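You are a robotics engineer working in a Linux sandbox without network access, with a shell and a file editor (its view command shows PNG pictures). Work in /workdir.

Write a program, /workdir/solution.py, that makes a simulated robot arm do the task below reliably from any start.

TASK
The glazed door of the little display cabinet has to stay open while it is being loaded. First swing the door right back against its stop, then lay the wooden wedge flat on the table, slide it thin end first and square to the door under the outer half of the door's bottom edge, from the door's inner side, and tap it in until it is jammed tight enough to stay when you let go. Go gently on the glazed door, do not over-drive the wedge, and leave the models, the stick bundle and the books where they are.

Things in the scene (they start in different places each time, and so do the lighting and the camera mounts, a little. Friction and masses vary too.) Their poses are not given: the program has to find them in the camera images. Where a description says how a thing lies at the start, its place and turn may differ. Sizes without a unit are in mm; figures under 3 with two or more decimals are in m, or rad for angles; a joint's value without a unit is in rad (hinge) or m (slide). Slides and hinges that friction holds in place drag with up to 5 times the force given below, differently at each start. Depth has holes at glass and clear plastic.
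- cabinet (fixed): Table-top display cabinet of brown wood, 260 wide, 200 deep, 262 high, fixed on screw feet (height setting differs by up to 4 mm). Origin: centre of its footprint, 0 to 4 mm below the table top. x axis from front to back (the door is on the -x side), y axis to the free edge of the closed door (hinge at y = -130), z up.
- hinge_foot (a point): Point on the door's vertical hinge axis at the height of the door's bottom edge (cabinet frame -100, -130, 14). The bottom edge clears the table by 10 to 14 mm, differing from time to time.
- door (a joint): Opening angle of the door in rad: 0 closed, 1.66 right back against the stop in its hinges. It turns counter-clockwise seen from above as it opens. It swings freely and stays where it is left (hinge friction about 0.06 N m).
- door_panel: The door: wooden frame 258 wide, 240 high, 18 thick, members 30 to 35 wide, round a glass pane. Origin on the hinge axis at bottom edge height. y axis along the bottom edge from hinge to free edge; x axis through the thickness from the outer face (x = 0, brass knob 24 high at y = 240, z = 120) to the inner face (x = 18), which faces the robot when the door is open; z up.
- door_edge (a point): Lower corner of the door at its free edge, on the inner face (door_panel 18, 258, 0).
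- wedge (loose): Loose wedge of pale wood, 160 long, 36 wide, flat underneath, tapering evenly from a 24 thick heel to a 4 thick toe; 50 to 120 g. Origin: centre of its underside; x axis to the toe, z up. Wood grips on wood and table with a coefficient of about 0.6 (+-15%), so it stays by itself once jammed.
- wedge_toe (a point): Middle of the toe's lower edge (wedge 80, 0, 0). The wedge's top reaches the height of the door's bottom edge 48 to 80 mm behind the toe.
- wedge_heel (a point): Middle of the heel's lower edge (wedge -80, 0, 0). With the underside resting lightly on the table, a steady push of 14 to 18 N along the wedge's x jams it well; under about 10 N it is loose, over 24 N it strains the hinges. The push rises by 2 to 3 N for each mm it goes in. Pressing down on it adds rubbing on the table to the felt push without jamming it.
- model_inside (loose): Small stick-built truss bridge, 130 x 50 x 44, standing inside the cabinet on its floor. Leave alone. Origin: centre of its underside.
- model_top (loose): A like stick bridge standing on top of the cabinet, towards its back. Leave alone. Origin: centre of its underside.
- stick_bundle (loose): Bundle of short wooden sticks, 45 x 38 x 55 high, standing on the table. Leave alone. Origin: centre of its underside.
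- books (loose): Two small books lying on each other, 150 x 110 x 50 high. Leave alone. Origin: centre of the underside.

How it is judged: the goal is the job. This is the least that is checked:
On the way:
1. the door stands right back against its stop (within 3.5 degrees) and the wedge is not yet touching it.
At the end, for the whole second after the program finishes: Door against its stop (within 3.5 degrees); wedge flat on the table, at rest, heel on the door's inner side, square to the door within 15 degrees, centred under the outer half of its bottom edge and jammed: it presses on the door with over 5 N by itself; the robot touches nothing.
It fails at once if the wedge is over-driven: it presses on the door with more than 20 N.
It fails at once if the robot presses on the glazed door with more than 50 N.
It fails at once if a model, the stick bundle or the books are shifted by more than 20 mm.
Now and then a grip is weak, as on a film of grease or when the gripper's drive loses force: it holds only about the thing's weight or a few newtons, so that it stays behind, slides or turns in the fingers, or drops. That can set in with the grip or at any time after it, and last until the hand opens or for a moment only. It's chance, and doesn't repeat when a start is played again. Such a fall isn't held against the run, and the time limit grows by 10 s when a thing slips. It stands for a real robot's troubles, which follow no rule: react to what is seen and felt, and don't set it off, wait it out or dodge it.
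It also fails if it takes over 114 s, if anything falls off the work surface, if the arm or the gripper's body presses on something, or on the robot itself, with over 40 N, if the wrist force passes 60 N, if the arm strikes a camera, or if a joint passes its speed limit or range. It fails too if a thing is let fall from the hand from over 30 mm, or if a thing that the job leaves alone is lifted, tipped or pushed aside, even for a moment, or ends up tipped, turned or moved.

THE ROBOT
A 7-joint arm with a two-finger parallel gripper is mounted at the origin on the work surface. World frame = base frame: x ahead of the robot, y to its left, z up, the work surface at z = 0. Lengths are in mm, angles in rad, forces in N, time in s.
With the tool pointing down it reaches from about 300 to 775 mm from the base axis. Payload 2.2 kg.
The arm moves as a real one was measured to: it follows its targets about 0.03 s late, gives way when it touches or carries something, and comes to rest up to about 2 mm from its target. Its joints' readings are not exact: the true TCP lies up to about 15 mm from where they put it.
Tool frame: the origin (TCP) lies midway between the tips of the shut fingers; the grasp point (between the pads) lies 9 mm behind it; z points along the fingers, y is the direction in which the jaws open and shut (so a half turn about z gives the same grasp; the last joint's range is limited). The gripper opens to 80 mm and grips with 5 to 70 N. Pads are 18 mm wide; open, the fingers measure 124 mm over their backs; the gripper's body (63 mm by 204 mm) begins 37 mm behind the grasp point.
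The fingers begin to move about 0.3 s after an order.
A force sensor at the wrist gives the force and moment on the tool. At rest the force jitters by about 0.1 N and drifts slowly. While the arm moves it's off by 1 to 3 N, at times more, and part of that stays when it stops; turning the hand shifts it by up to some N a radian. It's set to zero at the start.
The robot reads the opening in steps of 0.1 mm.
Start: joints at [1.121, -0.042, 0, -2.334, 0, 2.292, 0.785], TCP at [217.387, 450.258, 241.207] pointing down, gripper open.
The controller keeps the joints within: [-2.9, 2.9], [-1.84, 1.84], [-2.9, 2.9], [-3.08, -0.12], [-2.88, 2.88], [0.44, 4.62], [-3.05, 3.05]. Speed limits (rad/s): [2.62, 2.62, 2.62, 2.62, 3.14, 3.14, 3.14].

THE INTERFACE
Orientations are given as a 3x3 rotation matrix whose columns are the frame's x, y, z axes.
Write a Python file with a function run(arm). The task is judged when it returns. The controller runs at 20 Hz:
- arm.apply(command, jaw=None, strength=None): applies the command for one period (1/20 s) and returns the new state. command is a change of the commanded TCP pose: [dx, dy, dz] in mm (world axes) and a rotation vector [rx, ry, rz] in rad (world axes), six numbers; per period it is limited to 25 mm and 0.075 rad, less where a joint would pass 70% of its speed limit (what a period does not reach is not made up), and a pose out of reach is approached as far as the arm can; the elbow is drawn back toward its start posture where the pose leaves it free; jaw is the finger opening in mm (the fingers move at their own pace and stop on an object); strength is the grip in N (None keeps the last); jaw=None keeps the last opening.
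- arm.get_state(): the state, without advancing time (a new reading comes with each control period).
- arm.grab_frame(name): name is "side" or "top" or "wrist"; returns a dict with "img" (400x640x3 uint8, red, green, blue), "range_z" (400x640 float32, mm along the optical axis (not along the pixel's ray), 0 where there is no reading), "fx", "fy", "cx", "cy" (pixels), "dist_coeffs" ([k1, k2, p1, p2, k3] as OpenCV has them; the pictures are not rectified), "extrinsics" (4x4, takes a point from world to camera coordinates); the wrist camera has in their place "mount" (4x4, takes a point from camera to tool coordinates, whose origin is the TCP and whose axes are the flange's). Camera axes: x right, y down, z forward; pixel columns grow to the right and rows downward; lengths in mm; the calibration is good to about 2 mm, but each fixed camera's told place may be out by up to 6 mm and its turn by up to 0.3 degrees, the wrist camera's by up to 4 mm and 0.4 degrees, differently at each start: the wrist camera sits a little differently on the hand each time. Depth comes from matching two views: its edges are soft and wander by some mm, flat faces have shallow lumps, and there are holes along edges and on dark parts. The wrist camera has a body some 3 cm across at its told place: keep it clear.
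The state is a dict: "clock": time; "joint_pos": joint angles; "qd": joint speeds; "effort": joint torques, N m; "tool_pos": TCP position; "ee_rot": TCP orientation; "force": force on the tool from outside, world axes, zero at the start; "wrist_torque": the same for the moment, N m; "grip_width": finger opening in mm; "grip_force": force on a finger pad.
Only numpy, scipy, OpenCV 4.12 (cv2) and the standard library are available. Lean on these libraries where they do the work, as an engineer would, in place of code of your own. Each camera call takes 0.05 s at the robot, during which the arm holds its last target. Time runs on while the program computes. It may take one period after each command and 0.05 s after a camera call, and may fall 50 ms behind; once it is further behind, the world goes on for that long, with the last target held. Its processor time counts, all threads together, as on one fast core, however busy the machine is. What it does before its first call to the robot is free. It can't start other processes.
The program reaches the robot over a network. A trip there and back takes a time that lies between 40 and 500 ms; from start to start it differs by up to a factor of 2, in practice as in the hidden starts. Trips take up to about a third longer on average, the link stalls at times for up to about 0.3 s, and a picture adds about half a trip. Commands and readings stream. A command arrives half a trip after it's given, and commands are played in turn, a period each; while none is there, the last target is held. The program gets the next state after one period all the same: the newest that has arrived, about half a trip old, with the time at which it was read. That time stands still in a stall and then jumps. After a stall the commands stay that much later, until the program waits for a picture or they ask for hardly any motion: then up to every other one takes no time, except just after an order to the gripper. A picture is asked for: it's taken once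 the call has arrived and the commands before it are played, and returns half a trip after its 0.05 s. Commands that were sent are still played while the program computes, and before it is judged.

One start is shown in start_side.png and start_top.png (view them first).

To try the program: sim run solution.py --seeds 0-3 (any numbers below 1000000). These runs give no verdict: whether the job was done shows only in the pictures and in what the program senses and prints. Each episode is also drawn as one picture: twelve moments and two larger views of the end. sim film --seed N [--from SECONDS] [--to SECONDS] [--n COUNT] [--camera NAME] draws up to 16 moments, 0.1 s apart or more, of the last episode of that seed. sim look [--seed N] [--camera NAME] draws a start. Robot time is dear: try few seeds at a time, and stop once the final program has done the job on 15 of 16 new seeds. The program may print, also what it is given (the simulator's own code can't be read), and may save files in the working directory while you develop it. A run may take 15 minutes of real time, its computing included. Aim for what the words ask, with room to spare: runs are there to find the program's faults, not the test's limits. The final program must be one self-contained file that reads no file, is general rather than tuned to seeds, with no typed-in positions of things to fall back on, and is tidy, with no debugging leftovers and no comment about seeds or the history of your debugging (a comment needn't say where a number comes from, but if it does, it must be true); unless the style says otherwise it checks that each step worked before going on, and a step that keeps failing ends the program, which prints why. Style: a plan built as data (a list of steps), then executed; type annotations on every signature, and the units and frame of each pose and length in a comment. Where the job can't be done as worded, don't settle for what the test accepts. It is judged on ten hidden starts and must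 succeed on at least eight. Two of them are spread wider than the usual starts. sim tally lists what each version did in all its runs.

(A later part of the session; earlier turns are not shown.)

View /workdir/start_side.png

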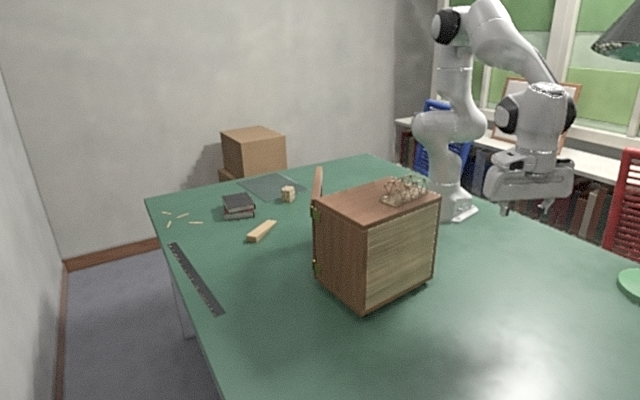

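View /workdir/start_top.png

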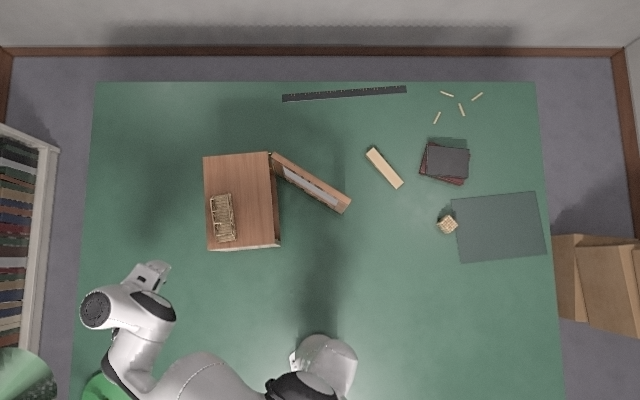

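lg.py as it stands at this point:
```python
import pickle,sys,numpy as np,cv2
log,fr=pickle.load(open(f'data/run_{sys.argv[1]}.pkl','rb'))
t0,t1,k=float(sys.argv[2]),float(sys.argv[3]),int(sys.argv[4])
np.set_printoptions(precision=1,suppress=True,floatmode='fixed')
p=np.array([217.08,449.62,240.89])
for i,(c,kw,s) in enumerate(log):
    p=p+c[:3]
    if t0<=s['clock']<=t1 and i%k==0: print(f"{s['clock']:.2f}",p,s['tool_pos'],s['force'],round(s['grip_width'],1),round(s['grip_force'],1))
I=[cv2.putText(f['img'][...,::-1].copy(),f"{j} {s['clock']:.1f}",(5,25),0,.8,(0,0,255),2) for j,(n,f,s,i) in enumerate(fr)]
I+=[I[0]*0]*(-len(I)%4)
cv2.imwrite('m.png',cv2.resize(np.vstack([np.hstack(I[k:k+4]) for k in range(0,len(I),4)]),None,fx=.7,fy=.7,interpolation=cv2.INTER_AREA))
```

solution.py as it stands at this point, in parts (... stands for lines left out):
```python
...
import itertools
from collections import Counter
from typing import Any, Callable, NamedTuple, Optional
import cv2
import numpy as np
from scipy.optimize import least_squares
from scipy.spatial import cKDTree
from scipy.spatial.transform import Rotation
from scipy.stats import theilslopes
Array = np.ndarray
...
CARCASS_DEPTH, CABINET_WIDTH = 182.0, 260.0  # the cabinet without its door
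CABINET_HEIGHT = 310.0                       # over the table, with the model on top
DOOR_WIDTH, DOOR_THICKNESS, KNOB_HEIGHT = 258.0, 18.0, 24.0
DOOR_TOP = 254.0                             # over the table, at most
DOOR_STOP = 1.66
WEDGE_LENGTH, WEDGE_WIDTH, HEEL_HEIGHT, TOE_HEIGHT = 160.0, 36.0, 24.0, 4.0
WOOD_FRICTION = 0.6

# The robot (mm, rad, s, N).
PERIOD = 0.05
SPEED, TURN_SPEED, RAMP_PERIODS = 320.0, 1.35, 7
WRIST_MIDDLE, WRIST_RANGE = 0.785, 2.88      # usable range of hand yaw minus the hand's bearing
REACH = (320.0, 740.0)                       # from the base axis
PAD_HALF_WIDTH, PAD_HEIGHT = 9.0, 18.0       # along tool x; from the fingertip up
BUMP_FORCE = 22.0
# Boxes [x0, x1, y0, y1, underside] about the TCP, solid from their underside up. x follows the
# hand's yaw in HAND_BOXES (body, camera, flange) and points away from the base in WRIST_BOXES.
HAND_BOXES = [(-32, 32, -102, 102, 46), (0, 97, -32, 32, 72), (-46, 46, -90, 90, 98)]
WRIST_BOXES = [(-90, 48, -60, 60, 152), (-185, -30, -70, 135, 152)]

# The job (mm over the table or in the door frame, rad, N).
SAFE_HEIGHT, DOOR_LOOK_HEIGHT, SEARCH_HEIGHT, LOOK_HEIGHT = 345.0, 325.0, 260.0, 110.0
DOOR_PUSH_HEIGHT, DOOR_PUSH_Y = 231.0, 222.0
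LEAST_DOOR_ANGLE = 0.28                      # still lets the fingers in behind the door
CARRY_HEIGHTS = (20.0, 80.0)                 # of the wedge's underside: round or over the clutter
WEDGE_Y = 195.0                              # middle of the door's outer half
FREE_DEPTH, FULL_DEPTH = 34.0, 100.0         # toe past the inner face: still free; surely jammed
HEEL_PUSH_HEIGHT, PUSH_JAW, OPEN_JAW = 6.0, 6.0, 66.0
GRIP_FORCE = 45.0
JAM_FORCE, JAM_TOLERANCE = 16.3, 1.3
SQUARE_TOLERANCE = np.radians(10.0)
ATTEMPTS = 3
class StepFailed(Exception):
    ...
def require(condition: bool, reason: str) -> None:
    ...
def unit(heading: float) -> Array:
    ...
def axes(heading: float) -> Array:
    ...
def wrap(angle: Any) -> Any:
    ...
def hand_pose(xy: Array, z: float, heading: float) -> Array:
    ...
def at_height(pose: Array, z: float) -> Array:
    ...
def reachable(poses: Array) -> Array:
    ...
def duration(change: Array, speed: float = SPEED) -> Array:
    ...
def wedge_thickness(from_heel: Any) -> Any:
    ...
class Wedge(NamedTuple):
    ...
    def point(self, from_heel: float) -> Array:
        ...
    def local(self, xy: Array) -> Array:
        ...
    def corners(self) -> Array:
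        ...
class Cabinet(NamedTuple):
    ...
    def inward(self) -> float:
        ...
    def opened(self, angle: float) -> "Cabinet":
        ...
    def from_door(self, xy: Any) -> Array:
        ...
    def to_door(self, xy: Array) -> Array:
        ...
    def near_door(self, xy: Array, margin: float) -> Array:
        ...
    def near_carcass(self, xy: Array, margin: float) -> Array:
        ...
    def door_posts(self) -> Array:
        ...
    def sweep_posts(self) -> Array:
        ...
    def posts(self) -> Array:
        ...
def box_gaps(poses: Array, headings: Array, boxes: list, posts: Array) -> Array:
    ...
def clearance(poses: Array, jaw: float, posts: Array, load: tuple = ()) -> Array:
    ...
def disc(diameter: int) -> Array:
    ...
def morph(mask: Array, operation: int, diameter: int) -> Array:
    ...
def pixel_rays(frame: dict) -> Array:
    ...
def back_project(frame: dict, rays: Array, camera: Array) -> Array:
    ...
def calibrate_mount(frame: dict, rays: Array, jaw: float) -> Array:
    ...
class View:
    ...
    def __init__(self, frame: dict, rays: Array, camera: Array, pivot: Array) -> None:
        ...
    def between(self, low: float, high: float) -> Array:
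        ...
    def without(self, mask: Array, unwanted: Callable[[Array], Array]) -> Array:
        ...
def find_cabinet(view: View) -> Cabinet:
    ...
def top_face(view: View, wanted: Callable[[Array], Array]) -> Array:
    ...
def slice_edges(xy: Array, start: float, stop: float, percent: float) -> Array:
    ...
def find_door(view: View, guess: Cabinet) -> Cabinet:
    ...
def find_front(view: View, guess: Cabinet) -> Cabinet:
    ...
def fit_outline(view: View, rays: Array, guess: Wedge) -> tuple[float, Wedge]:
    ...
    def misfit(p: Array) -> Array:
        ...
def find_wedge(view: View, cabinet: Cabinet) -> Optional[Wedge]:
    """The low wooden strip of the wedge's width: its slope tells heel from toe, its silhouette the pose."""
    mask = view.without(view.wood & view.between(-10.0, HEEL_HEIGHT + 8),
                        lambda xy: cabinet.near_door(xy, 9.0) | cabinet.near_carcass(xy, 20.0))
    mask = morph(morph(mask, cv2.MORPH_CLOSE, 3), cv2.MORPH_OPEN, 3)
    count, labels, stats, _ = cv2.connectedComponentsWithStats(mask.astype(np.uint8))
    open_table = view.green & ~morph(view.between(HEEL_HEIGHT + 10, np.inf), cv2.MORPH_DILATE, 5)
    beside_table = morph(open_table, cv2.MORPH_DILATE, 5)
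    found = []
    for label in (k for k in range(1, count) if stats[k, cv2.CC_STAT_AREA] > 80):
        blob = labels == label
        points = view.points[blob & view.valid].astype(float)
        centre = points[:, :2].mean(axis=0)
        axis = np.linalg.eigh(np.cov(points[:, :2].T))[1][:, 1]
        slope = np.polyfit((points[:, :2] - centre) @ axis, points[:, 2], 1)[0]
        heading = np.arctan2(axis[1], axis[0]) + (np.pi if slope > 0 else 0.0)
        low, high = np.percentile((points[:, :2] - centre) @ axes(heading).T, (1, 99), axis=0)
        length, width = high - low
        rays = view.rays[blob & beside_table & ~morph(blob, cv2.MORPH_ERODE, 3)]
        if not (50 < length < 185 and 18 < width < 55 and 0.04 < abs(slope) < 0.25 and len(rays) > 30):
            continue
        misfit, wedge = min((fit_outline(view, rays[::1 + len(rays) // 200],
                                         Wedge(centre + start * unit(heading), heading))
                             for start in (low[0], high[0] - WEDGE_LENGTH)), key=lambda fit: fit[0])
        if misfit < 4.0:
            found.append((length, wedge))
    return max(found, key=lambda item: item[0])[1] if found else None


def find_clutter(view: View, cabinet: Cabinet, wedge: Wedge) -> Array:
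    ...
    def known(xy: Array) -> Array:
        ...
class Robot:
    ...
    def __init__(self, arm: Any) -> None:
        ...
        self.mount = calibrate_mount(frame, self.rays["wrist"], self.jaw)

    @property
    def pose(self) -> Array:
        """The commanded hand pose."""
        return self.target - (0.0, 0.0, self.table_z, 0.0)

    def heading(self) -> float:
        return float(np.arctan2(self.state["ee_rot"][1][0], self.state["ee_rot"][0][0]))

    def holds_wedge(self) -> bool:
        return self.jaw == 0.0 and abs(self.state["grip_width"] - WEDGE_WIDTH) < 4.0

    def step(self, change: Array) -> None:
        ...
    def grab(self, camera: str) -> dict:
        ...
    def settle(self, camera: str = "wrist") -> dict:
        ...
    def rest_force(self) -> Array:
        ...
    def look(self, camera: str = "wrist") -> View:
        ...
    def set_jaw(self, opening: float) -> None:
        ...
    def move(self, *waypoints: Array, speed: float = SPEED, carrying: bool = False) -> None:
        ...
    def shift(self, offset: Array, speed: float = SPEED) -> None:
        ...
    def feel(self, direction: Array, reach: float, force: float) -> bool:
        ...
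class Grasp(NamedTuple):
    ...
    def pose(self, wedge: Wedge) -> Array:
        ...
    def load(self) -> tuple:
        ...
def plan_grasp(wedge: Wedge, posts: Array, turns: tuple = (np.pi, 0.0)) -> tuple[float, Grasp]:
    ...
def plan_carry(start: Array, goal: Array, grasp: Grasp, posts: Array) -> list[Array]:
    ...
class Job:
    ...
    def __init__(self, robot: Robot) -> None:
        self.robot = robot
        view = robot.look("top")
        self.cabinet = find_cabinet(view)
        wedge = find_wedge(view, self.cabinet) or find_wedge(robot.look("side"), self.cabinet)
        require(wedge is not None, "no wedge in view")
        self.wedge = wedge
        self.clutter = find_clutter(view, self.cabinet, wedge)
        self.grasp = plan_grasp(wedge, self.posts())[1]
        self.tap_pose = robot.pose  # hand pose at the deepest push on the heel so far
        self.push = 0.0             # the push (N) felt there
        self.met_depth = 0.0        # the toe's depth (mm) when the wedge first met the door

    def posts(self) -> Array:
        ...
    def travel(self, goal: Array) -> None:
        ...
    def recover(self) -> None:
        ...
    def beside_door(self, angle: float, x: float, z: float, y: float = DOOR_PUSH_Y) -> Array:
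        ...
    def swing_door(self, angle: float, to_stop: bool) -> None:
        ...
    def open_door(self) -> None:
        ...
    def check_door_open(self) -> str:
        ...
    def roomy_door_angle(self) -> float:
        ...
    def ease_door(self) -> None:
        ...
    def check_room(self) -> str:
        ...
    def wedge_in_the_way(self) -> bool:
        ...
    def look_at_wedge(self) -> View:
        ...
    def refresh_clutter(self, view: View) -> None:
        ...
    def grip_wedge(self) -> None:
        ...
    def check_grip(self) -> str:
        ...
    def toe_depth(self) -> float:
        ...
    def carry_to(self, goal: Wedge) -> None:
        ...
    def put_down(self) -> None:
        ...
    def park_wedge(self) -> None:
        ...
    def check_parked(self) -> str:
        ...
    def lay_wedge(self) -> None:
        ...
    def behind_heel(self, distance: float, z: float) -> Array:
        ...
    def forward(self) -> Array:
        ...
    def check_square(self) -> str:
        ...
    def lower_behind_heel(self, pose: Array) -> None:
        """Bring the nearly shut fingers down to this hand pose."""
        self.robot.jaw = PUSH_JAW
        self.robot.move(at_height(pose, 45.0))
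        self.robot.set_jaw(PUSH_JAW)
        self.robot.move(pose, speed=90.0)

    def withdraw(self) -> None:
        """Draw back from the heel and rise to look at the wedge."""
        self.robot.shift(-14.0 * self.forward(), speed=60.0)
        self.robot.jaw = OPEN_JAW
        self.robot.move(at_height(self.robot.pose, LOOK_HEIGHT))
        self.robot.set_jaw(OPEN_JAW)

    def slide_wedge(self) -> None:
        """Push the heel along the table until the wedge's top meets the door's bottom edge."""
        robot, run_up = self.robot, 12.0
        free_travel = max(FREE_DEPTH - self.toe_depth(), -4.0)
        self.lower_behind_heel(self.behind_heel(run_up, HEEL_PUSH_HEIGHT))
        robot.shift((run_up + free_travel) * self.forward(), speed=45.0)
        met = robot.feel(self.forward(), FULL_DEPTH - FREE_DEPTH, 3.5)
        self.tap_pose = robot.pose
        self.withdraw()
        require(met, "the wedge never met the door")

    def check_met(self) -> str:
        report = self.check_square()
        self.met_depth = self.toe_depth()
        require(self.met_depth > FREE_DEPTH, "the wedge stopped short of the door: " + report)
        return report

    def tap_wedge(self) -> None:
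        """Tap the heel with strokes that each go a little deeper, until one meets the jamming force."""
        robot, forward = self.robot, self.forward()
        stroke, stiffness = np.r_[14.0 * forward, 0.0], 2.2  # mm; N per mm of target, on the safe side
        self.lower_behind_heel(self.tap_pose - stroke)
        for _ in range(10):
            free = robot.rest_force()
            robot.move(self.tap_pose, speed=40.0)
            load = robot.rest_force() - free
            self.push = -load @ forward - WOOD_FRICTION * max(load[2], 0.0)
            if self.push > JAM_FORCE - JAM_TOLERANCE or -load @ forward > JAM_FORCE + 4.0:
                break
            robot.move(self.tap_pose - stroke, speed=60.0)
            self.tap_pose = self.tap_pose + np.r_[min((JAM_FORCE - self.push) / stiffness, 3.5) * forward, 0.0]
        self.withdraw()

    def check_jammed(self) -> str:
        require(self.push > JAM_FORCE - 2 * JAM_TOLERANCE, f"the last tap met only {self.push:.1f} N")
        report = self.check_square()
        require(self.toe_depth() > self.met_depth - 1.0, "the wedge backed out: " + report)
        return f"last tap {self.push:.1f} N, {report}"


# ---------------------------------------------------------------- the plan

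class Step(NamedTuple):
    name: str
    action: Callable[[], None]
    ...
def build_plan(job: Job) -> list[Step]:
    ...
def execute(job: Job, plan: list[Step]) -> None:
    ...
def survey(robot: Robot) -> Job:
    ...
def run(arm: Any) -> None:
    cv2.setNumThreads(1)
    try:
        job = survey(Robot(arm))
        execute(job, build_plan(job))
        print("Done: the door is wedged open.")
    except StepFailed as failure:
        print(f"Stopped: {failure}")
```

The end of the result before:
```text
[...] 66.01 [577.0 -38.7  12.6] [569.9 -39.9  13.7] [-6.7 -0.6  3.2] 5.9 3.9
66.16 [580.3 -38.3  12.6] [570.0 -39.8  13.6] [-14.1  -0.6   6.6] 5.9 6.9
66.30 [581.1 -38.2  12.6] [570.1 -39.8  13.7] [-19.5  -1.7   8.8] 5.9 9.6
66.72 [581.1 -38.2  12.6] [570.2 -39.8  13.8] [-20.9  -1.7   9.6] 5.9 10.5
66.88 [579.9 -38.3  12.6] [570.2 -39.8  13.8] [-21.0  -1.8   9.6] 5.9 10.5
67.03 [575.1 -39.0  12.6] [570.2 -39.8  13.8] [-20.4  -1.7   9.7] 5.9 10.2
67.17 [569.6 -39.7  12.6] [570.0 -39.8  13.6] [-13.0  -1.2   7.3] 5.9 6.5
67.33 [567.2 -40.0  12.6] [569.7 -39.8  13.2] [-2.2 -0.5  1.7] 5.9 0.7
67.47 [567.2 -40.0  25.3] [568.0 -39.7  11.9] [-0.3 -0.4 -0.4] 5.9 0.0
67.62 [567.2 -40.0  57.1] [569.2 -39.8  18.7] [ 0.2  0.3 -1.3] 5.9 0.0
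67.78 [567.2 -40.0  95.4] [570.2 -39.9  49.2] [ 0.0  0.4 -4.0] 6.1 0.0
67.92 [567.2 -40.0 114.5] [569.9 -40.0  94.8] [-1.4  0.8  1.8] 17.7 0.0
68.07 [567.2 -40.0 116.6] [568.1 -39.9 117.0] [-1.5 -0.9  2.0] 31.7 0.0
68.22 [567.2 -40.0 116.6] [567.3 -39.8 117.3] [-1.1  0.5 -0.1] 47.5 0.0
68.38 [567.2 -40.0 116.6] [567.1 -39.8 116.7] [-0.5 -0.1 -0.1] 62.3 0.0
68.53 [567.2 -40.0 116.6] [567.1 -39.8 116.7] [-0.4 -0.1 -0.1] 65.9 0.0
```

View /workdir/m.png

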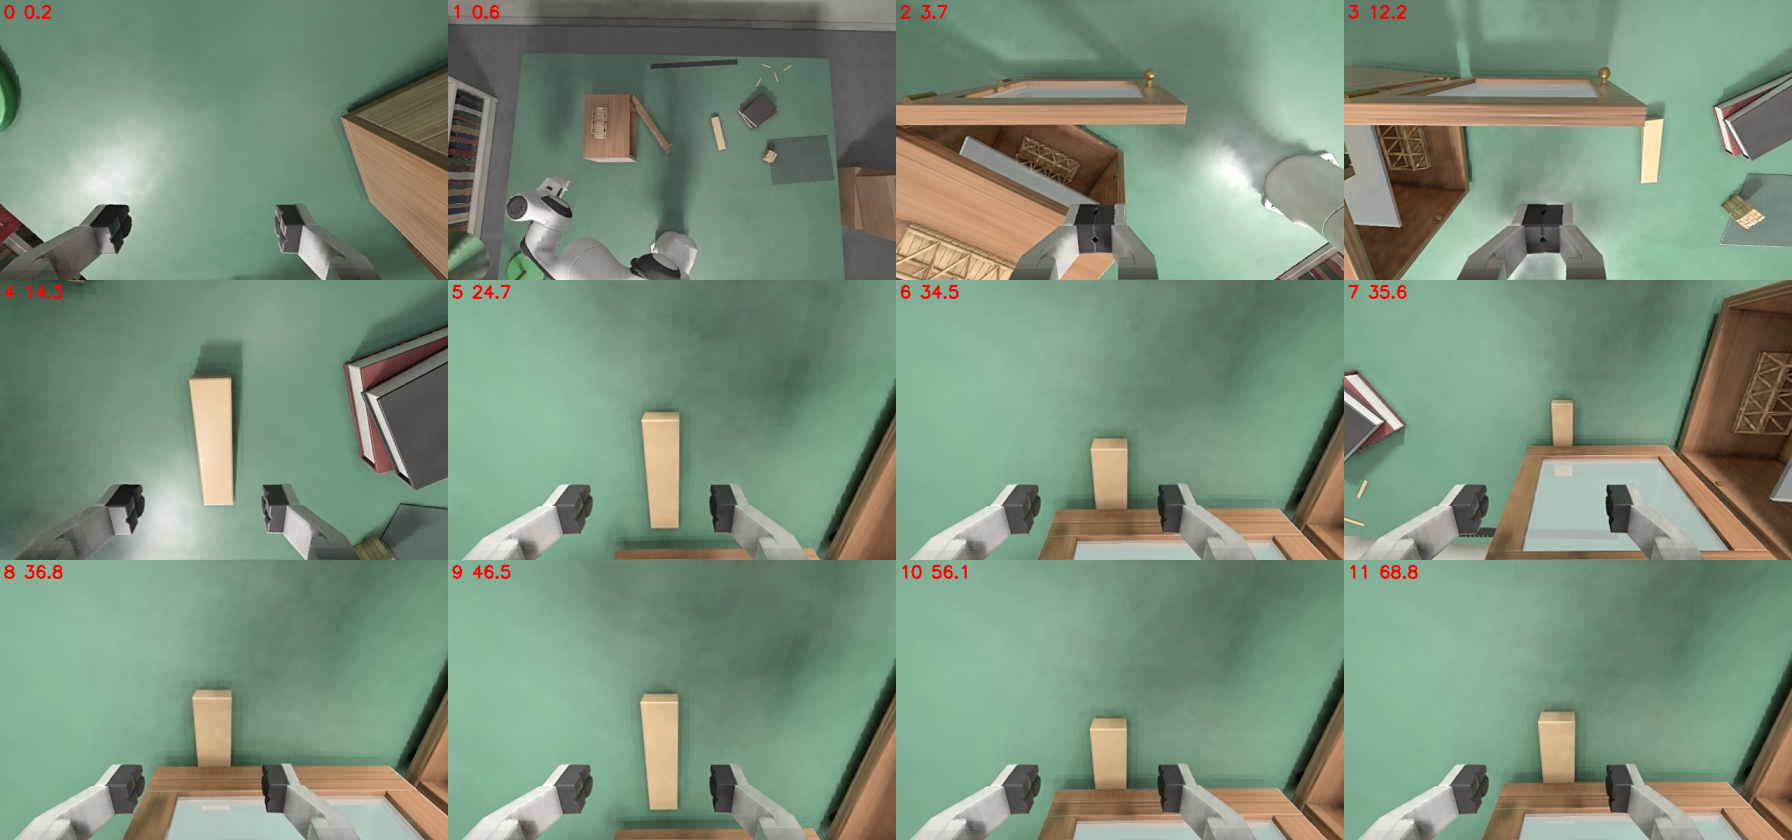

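```bash
cd /workdir; python3 - <<'E'
s=open('solution.py').read()
s=s.replace('''        slope = np.polyfit((points[:, :2] - centre) @ axis, points[:, 2], 1)[0]
''','''        along = (points[:, :2] - centre) @ axis
        profile = slice_edges(np.c_[points[:, 2], along], along.min(), along.max() + 6, 25.0)
        if len(profile) < 4:
            continue
        slope = theilslopes(profile[:, 2], profile[:, 0])[0]
''')
s=s.replace('''    def heading(self)''','''    @property
    def reported(self) -> Array:
        """The hand pose that the arm last reported."""
        return np.r_[self.state["tool_pos"] - (0.0, 0.0, self.table_z), self.target[3]]

    def heading(self)''')
s=s.replace('''        self.tap_pose = robot.pose  # hand pose at the deepest push on the heel so far
        self.push = 0.0             # the push (N) felt there
        self.met_depth = 0.0        # the toe's depth (mm) when the wedge first met the door
''','''        self.at_heel = robot.pose  # hand pose that touches the heel once the wedge has met the door
        self.met_depth = 0.0       # the toe's depth (mm) then
        self.push = 0.0            # the push (N) of the last tap
''')
s=s.replace("        self.tap_pose = robot.pose\n","        self.at_heel = at_height(robot.reported, HEEL_PUSH_HEIGHT)\n")
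a=s.index('    def tap_wedge'); b=s.index('    def check_jammed')
s=s[:a]+'''    def tap_wedge(self) -> None:
        """Tap the heel with strokes that each aim a little deeper, until one meets the jamming force.

        The arm dips as it gives way, which would press the heel on the table, so the strokes climb.
        """
        robot, forward = self.robot, self.forward()
        depth, climb = 5.0, 0.25  # mm past the heel; mm up for each mm of that
        drawn_back = self.at_heel - np.r_[6.0 * forward, 0.0]
        self.lower_behind_heel(drawn_back)
        for _ in range(8):
            free = robot.rest_force()
            robot.move(self.at_heel, self.at_heel + depth * np.r_[forward[:2], climb, 0.0], speed=40.0)
            load = robot.rest_force() - free
            felt = -load @ forward
            self.push = felt - WOOD_FRICTION * load[2]
            robot.move(drawn_back, speed=60.0)
            if self.push > JAM_FORCE - JAM_TOLERANCE or felt > JAM_FORCE + 5.0:
                break
            climb = float(np.clip(climb + 0.8 * load[2] / (ARM_STIFFNESS * depth), -0.1, 0.6))
            depth += min((JAM_FORCE - self.push) / max(felt / depth, 1.2), 4.0)
        self.withdraw(6.0)

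'''+s[b:]
s=s.replace('''    def withdraw(self) -> None:
        """Draw back from the heel and rise to look at the wedge."""
        self.robot.shift(-14.0 * self.forward(), speed=60.0)''','''    def withdraw(self, distance: float) -> None:
        """Draw back this far (mm) from the heel and rise to look at the wedge."""
        self.robot.shift(-distance * self.forward(), speed=60.0)''').replace("self.withdraw()","self.withdraw(14.0)")
s=s.replace("BUMP_FORCE = 22.0","ARM_STIFFNESS = 3.0                          # N per mm, upright\nBUMP_FORCE = 25.0")
s=s.replace("16.3, 1.3","16.2, 1.2")
s=s.replace('''        job = survey(Robot(arm))
''','''        job = survey(Robot(arm))
''')
open('solution.py','w').write(s)
E
cat > replay.py <<'E'
import pickle,sys,glob
from solution import *
np.set_printoptions(precision=1,suppress=True)
class F:
    def get_state(s): return s.st
    def apply(s,*a,**k): return s.st
    def grab_frame(s,n): return s.f
def load(h):
    log,fr=pickle.load(open(f'data/run_{h}.pkl','rb')); a=F()
    def sel(k): a.f,a.st=fr[k][1],fr[k][2]
    sel(0); r=Robot(a); sel(1); j=Job(r); return log,fr,sel,r,j
if __name__=='__main__':
    log,fr,sel,r,j=load(sys.argv[1]); c=j.cabinet
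    sel(2); v=r.look(); c=find_front(v,find_door(v,c)); sel(3); c=find_door(r.look(),c.opened(1.66))
    for k in range(4,len(fr)): sel(k); print(k,find_wedge(r.look(fr[k][0]),c),r.table_z)
E
python3 replay.py a794e3
cat > pull.txt <<'E'

_exec = execute
def execute(job, plan):
    _exec(job, plan)
    r=job.robot
    for i in range(40): r.step(np.zeros(4))
    print('after 2 s', job.check_square())
    g=Grasp(15.,6.,np.pi,50.); p=g.pose(job.wedge); r.set_jaw(50.); r.move(at_height(p,50.)); r.move(p,speed=60.)
    f0=r.rest_force(); r.set_jaw(0.); fw=job.forward(); p0=np.array(r.state['tool_pos'])
    for i in range(130):
        f=r.state['force']-f0
        r.step(np.r_[-0.12*fw[:2], np.clip(0.025*f[2],-.1,.1),0])
        if i%6==0: print('pull',round(-(r.state['tool_pos']-p0)@fw,2),round(f@fw,1),round(f[2],1))
E
cat solution.py pull.txt wrap.txt > dev.py; sim run dev.py --seeds 0-0
```

```text
4 Wedge(heel=array([ 620.3, -200.2]), heading=np.float64(-2.879221349094501)) 8.759573634808959
5 Wedge(heel=array([477.3, -51.4]), heading=np.float64(0.13540040074707974)) 4.998979418469759
6 Wedge(heel=array([577.9, -37.6]), heading=np.float64(0.1310209106385463)) 6.581428972649135
7 Wedge(heel=array([576.5, -38.5]), heading=np.float64(0.1335410169005113)) 5.819826109274345
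8 Wedge(heel=array([578.3, -38. ]), heading=np.float64(0.13255287771153512)) 8.659928542647805
9 Wedge(heel=array([479.8, -51.6]), heading=np.float64(0.13362560054923941)) 4.931880333418263
10 Wedge(heel=array([578.2, -38.2]), heading=np.float64(0.1369903229240822)) 6.573631702964832
11 Wedge(heel=array([578.9, -38.2]), heading=np.float64(0.13367686142221713)) 6.653929047391131
seed 0: ran (62.78 s, 0.14 s of it while the program computed)
  peaks (forces smoothed over 0.04 s; joint_speed as a share of its limit): {'wrist_N': 18.28, 'joint_speed': 0.42}
  printed:
     12.0 s  swing the door to its stop: door at 1.664 rad
     18.0 s  grip the wedge: 35.6 mm between the pads, 45 mm from the heel
     28.5 s  lay the wedge before the door: skew 0.1 deg, 195 mm from the hinge, toe -21.4 mm in
     37.3 s  slide the wedge under the door: skew -0.0 deg, 194 mm from the hinge, toe 51.8 mm in
     48.5 s  tap the wedge tight: last tap 16.2 N, skew 0.5 deg, 194 mm from the hinge, toe 52.4 mm in
    after 2 s skew 0.0 deg, 194 mm from the hinge, toe 52.5 mm in
    pull -0.0 -0.3 0.0
    pull -0.0 -0.4 0.1
    pull 0.02 -0.1 0.1
    pull 0.05 0.8 0.2
    pull 0.08 1.4 1.2
    pull 0.11 2.7 -0.2
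    pull 0.14 4.3 -0.6
    pull 0.18 5.1 -1.0
    pull 0.22 6.4 -1.1
    pull 0.32 7.6 -1.2
    pull 0.61 8.2 -1.0
    pull 1.04 8.7 -0.9
    pull 1.56 8.8 -0.5
    pull 2.23 8.7 -0.5
    pull 2.91 8.9 -0.4
    pull 3.61 8.9 -0.4
    pull 4.35 8.9 -0.1
    pull 5.14 9.0 -0.2
    pull 5.98 8.8 -0.0
    pull 6.78 8.3 0.1
    pull 7.68 8.2 0.2
    pull 8.58 7.9 0.2
    Done: the door is wedged open.
    log 279995
seed 0 drawn, picture: /workdir/pics/film_15_0.png
1 run
```

```bash
cd /workdir; python3 lg.py a794e3 38.5 42 2; echo; python3 lg.py 279995 33 47.5 3; sim film --seed 0 --from 53 --to 62 --n 4 --camera side
```

```text
38.52 [593.2 -36.0  12.7] [592.5 -35.6  12.7] [-0.7 -0.4  0.4] 66.0 0.0
38.62 [593.2 -36.0  12.7] [592.9 -35.6  12.9] [-0.4 -0.5  0.2] 66.0 0.0
38.71 [593.2 -36.0  12.7] [592.9 -35.6  12.9] [-0.5 -0.4 -0.1] 66.0 0.0
38.82 [593.2 -36.0  12.7] [592.9 -35.6  12.9] [-0.5 -0.2 -0.1] 63.2 0.0
38.92 [593.2 -36.0  12.7] [592.9 -35.6  12.9] [-0.5 -0.3 -0.2] 54.4 0.0
39.02 [593.2 -36.0  12.7] [592.9 -35.7  12.9] [-0.4 -0.3 -0.1] 44.5 0.0
39.12 [593.2 -36.0  12.7] [592.9 -35.7  12.9] [-0.9 -0.1 -0.2] 35.8 45.0
39.22 [593.2 -36.0  12.7] [592.9 -35.7  12.9] [-0.8 -0.1  0.4] 35.8 45.0
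39.31 [592.8 -36.1  12.7] [592.9 -35.7  12.9] [-0.9 -0.2  0.5] 35.8 45.0
39.42 [590.6 -36.4  12.7] [592.9 -35.7  12.9] [-1.0 -0.1  0.4] 35.8 45.0
39.52 [586.8 -36.9  12.7] [592.8 -35.7  12.9] [0.0 0.1 0.6] 35.8 45.0
39.62 [581.3 -37.6  12.7] [592.6 -35.7  12.8] [ 3.6  0.5 -0.1] 35.8 45.0
39.72 [575.4 -38.4  12.7] [588.7 -36.3  12.8] [ 0.0 -0.1  0.8] 35.8 45.0
39.82 [569.4 -39.2  12.7] [581.4 -37.2  12.7] [-0.5 -0.0  0.2] 35.8 45.0
39.91 [563.5 -40.0  12.7] [575.7 -37.6  12.7] [0.0 0.3 0.4] 35.8 45.0
40.02 [557.5 -40.8  12.7] [569.4 -38.3  12.6] [-0.1 -0.7  0.9] 35.8 45.0
40.12 [551.6 -41.6  12.7] [563.5 -39.3  12.5] [ 0.4 -0.3  0.1] 35.8 45.0
40.22 [545.6 -42.4  12.7] [557.4 -40.2  12.5] [-0.1  0.1  0.1] 35.8 45.0
40.32 [539.7 -43.2  12.7] [551.4 -40.9  12.4] [0.0 0.1 0.0] 35.8 45.0
40.41 [533.7 -44.0  12.7] [545.9 -41.6  12.3] [ 0.0 -0.1  0.2] 35.8 45.0
40.52 [527.8 -44.8  12.7] [539.4 -42.5  12.3] [-0.7  0.2  0.4] 35.8 45.0
40.62 [521.9 -45.6  12.7] [533.4 -43.3  12.2] [-1.4 -0.3 -0.3] 35.8 45.0
40.72 [515.9 -46.3  12.7] [527.4 -44.1  12.2] [ 0.2 -0.5  0.3] 35.8 45.0
40.82 [510.0 -47.1  12.7] [521.4 -44.8  12.1] [-0.0  0.0  0.4] 35.8 45.0
40.92 [504.0 -47.9  12.7] [515.4 -45.6  12.1] [-0.1  0.2 -0.1] 35.8 45.0
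41.02 [498.1 -48.7  12.7] [509.4 -46.4  12.0] [ 0.1  0.3 -0.2] 35.8 45.0
41.10 [492.6 -49.5  12.7] [504.4 -47.1  12.0] [-0.6 -0.4 -0.2] 35.8 45.0
41.22 [488.7 -50.0  12.7] [497.4 -48.0  12.0] [-0.0 -0.1 -0.2] 35.8 45.0
41.32 [486.6 -50.3  12.7] [492.9 -48.6  12.0] [ 0.0 -0.1 -0.2] 35.8 45.0
41.42 [486.2 -50.3  13.1] [489.4 -49.0  12.0] [-1.3 -1.7 -1.3] 35.8 45.0
41.52 [486.2 -50.3  15.5] [486.9 -49.3  12.0] [-1.2 -0.4 -1.1] 35.8 45.0
41.61 [486.2 -50.3  19.8] [486.4 -49.4  12.2] [-0.3 -0.1 -1.1] 35.8 45.0
41.72 [486.2 -50.3  25.5] [487.4 -49.5  14.2] [-0.9 -0.8 -2.2] 35.8 45.0
41.82 [486.2 -50.3  29.8] [487.5 -49.5  18.3] [-0.6 -1.5 -1.6] 35.8 45.0
41.92 [486.2 -50.3  32.2] [487.5 -49.5  24.7] [-0.3 -0.6 -0.3] 35.8 45.0

33.11 [446.4 104.9   9.9] [442.8 106.1  10.9] [-2.9 -1.4  1.0] 5.9 0.5
33.25 [448.0 104.8   9.9] [443.7 105.8  10.9] [-2.4 -1.4  0.6] 5.9 0.4
33.40 [450.4 104.6   9.9] [446.7 105.4  10.9] [-3.1 -1.4  1.1] 5.9 0.6
33.56 [452.5 104.4   9.9] [448.0 105.3  10.9] [-3.1 -1.9  0.7] 5.9 0.5
33.72 [454.7 104.2   9.9] [451.0 104.9  10.9] [-3.2 -1.5  1.1] 5.9 0.7
33.86 [456.9 104.0   9.9] [452.3 104.8  10.9] [-3.3 -1.8  1.5] 5.9 0.7
34.01 [458.7 103.8   9.9] [455.0 104.5  10.9] [-3.4 -1.8  2.2] 5.9 0.8
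34.16 [461.3 103.6   9.9] [456.7 104.4  10.9] [-3.7 -1.7  1.8] 5.9 0.8
34.31 [462.8 103.4   9.9] [458.9 104.2  10.9] [-3.7 -1.6  1.1] 5.9 0.8
34.47 [465.4 103.2   9.9] [460.4 104.0  10.9] [-5.0 -1.9  2.4] 5.9 1.6
34.61 [465.5 103.2   9.9] [460.8 104.0  10.9] [-8.8 -1.7  4.8] 5.9 3.4
35.10 [465.5 103.2   9.9] [461.1 104.0  11.0] [-9.8 -1.4  5.9] 5.9 4.1
35.26 [464.3 103.3   9.9] [461.1 104.0  11.0] [-9.8 -1.5  5.9] 5.9 4.1
35.40 [459.5 103.7   9.9] [461.1 104.0  11.0] [-9.8 -1.7  5.9] 5.9 4.1
35.56 [453.9 104.3   9.9] [460.8 104.1  10.8] [-3.6 -2.2  2.3] 5.9 1.0
35.71 [451.5 104.5   9.9] [457.3 104.5   9.3] [-2.1 -1.5 -0.2] 5.9 0.0
35.85 [451.5 104.5  22.6] [452.3 105.1   9.1] [-2.7 -1.3 -0.1] 5.9 0.0
36.00 [451.5 104.5  54.4] [452.7 105.1  12.2] [-1.6 -1.9 -0.8] 5.9 0.0
36.15 [451.5 104.5  92.6] [454.2 104.8  33.1] [-3.5 -1.8 -1.9] 5.9 0.0
36.30 [451.5 104.5 111.7] [454.9 104.8  77.0] [-1.3 -3.2  0.1] 12.9 0.0
36.45 [451.5 104.5 113.9] [452.8 104.7 110.7] [-2.7 -2.4  1.6] 27.5 0.0
36.60 [451.5 104.5 113.9] [451.9 104.5 115.4] [-1.7 -1.4  0.1] 42.5 0.0
36.76 [451.5 104.5 113.9] [451.3 104.3 114.1] [-2.1 -1.7  0.2] 58.3 0.0
36.90 [451.5 104.5 113.9] [451.3 104.3 114.2] [-1.9 -1.8  0.2] 65.6 0.0
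37.38 [452.0 104.5 105.9] [451.3 104.5 114.2] [-1.9 -1.9  0.3] 66.0 0.0
37.53 [453.6 104.5  76.8] [451.2 104.5 113.6] [-2.0 -2.2  1.0] 66.0 0.0
37.68 [455.0 104.6  53.0] [450.6 104.5  96.5] [-2.3 -1.9  2.1] 66.0 0.0
37.83 [455.1 104.6  50.4] [452.2 104.6  59.8] [-2.8 -1.6 -0.9] 62.6 0.0
37.98 [455.1 104.6  50.4] [454.9 104.8  45.1] [-1.7 -2.0 -1.8] 48.6 0.0
38.13 [455.1 104.6  50.4] [456.5 105.5  51.7] [-2.3 -1.9  1.0] 33.7 0.0
38.28 [455.1 104.6  50.4] [455.0 105.0  51.0] [-2.2 -1.6 -0.5] 18.7 0.0
38.43 [455.1 104.6  50.4] [455.0 105.0  50.9] [-1.7 -2.0  0.1] 7.1 0.0
38.58 [455.1 104.6  46.7] [455.0 105.0  50.9] [-1.8 -1.7 -0.0] 6.1 0.0
38.73 [455.1 104.6  37.4] [454.9 104.9  50.5] [-1.6 -1.4  0.4] 5.9 0.0
38.89 [455.1 104.6  24.4] [453.8 104.8  43.8] [-2.4 -2.3  1.2] 5.9 0.0
39.03 [455.1 104.6  15.1] [453.7 104.8  31.6] [-1.4 -2.0 -0.7] 5.9 0.0
39.18 [455.1 104.6  11.4] [454.0 104.8  18.5] [-3.3 -1.2 -0.5] 5.9 0.0
39.67 [455.1 104.6  11.4] [454.7 105.0  11.8] [-2.0 -1.6  0.2] 5.9 0.0
39.82 [455.4 104.5  11.4] [454.7 105.0  11.8] [-1.9 -1.6  0.3] 5.9 0.0
39.98 [457.8 104.3  11.4] [454.7 105.0  11.8] [-2.0 -1.5  0.2] 5.9 0.0
40.12 [462.2 103.9  11.9] [455.6 104.9  12.1] [-2.5 -1.8 -0.0] 5.9 0.0
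40.27 [465.3 103.6  12.5] [459.2 104.7  12.6] [-2.8 -1.3  0.3] 5.9 0.0
40.42 [466.1 103.6  12.6] [461.2 104.6  12.6] [-7.0 -1.4  1.7] 5.9 2.6
40.89 [466.1 103.6  12.6] [461.3 104.6  12.7] [-9.0 -1.1  1.9] 5.9 3.5
41.04 [464.7 103.7  12.5] [461.3 104.6  12.7] [-9.0 -1.0  2.0] 5.9 3.5
41.18 [459.7 104.2  11.9] [461.3 104.6  12.7] [-8.9 -1.1  1.8] 5.9 3.5
41.34 [455.6 104.5  11.4] [461.1 104.5  12.5] [-4.1 -1.0  2.1] 5.9 1.3
41.49 [455.1 104.6  11.4] [458.3 104.4  11.2] [-1.8 -1.5 -0.7] 5.9 0.0
41.98 [455.1 104.6  11.4] [455.6 105.0  11.3] [-1.8 -1.8 -0.1] 5.9 0.0
42.12 [456.8 104.4  11.4] [455.6 105.0  11.3] [-1.9 -1.8  0.0] 5.9 0.0
42.27 [460.8 104.0  11.9] [455.6 105.0  11.3] [-1.9 -1.7  0.1] 5.9 0.0
42.43 [466.1 103.6  13.1] [458.2 104.8  12.4] [-2.2 -2.1  0.2] 5.9 0.0
42.57 [469.3 103.3  14.2] [461.4 104.7  13.1] [-7.0 -1.6  2.9] 5.9 2.1
42.73 [470.0 103.2  14.5] [461.8 104.6  13.3] [-11.7  -1.1   1.6] 5.9 5.0
43.20 [470.0 103.2  14.5] [462.1 104.5  13.4] [-13.7  -0.6   1.4] 5.9 5.9
43.35 [469.0 103.3  14.3] [462.1 104.5  13.4] [-13.7  -0.6   1.5] 5.9 5.9
43.50 [464.7 103.7  13.4] [462.1 104.5  13.4] [-13.6  -0.6   1.6] 5.9 5.9
43.65 [458.7 104.2  12.1] [461.9 104.5  13.3] [-10.0  -0.5   1.9] 5.9 4.2
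43.80 [455.5 104.5  11.5] [461.4 104.5  12.9] [-1.8 -1.6  1.0] 5.9 0.1
43.88 [455.1 104.6  11.4] [459.8 104.2  12.0] [-1.2 -2.4  0.4] 5.9 0.0
44.47 [455.1 104.6  11.4] [455.9 104.7  11.2] [-2.1 -1.8 -0.1] 5.9 0.0
44.63 [456.8 104.4  11.4] [455.9 104.7  11.2] [-2.0 -1.9 -0.1] 5.9 0.0
44.77 [460.9 104.0  12.0] [455.9 104.7  11.2] [-2.1 -1.8 -0.1] 5.9 0.0
44.92 [466.6 103.5  13.5] [458.0 105.0  12.2] [-2.1 -1.1 -0.2] 5.9 0.0
45.08 [471.3 103.1  15.4] [461.8 104.6  13.3] [-5.8 -1.4  2.0] 5.9 1.5
45.23 [473.7 102.9  16.3] [462.1 104.6  13.7] [-13.8  -1.1   1.3] 5.9 5.9
45.35 [474.0 102.8  16.4] [462.5 104.4  14.0] [-17.4  -0.4   1.3] 5.9 7.7
45.90 [474.0 102.8  16.4] [462.6 104.4  14.1] [-19.1  -0.3   1.5] 5.9 8.6
46.04 [471.7 103.1  15.8] [462.6 104.4  14.1] [-19.1  -0.4   1.5] 5.9 8.6
46.20 [465.9 103.6  14.2] [462.6 104.4  14.1] [-17.9  -0.7   1.4] 5.9 8.0
46.35 [459.0 104.2  12.4] [462.3 104.4  13.9] [-11.2  -1.0  -0.2] 5.9 4.6
46.49 [455.5 104.5  11.5] [461.7 104.4  13.3] [-1.8 -0.6 -0.2] 5.9 0.1
46.65 [453.9 104.7  11.4] [457.1 104.0  11.0] [-2.4 -1.4  0.3] 5.9 0.0
46.80 [450.3 105.0  11.4] [455.4 104.6  10.8] [-2.0 -1.6  0.3] 5.9 0.0
46.94 [449.1 105.1  13.5] [453.4 104.5  11.0] [-1.7 -1.4 -0.4] 5.9 0.0
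47.10 [449.1 105.1  32.6] [449.6 105.1  11.0] [-2.4 -1.4  0.2] 5.9 0.0
47.24 [449.1 105.1  70.8] [451.0 105.5  17.6] [-1.2 -2.2 -2.9] 5.9 0.0
47.39 [449.1 105.1 102.7] [452.2 105.7  47.6] [-1.3 -0.7 -1.3] 6.1 0.0
picture: /workdir/pics/part_0_0.png
```

View /workdir/pics/part_0_0.png

View /workdir/pics/film_15_0.png

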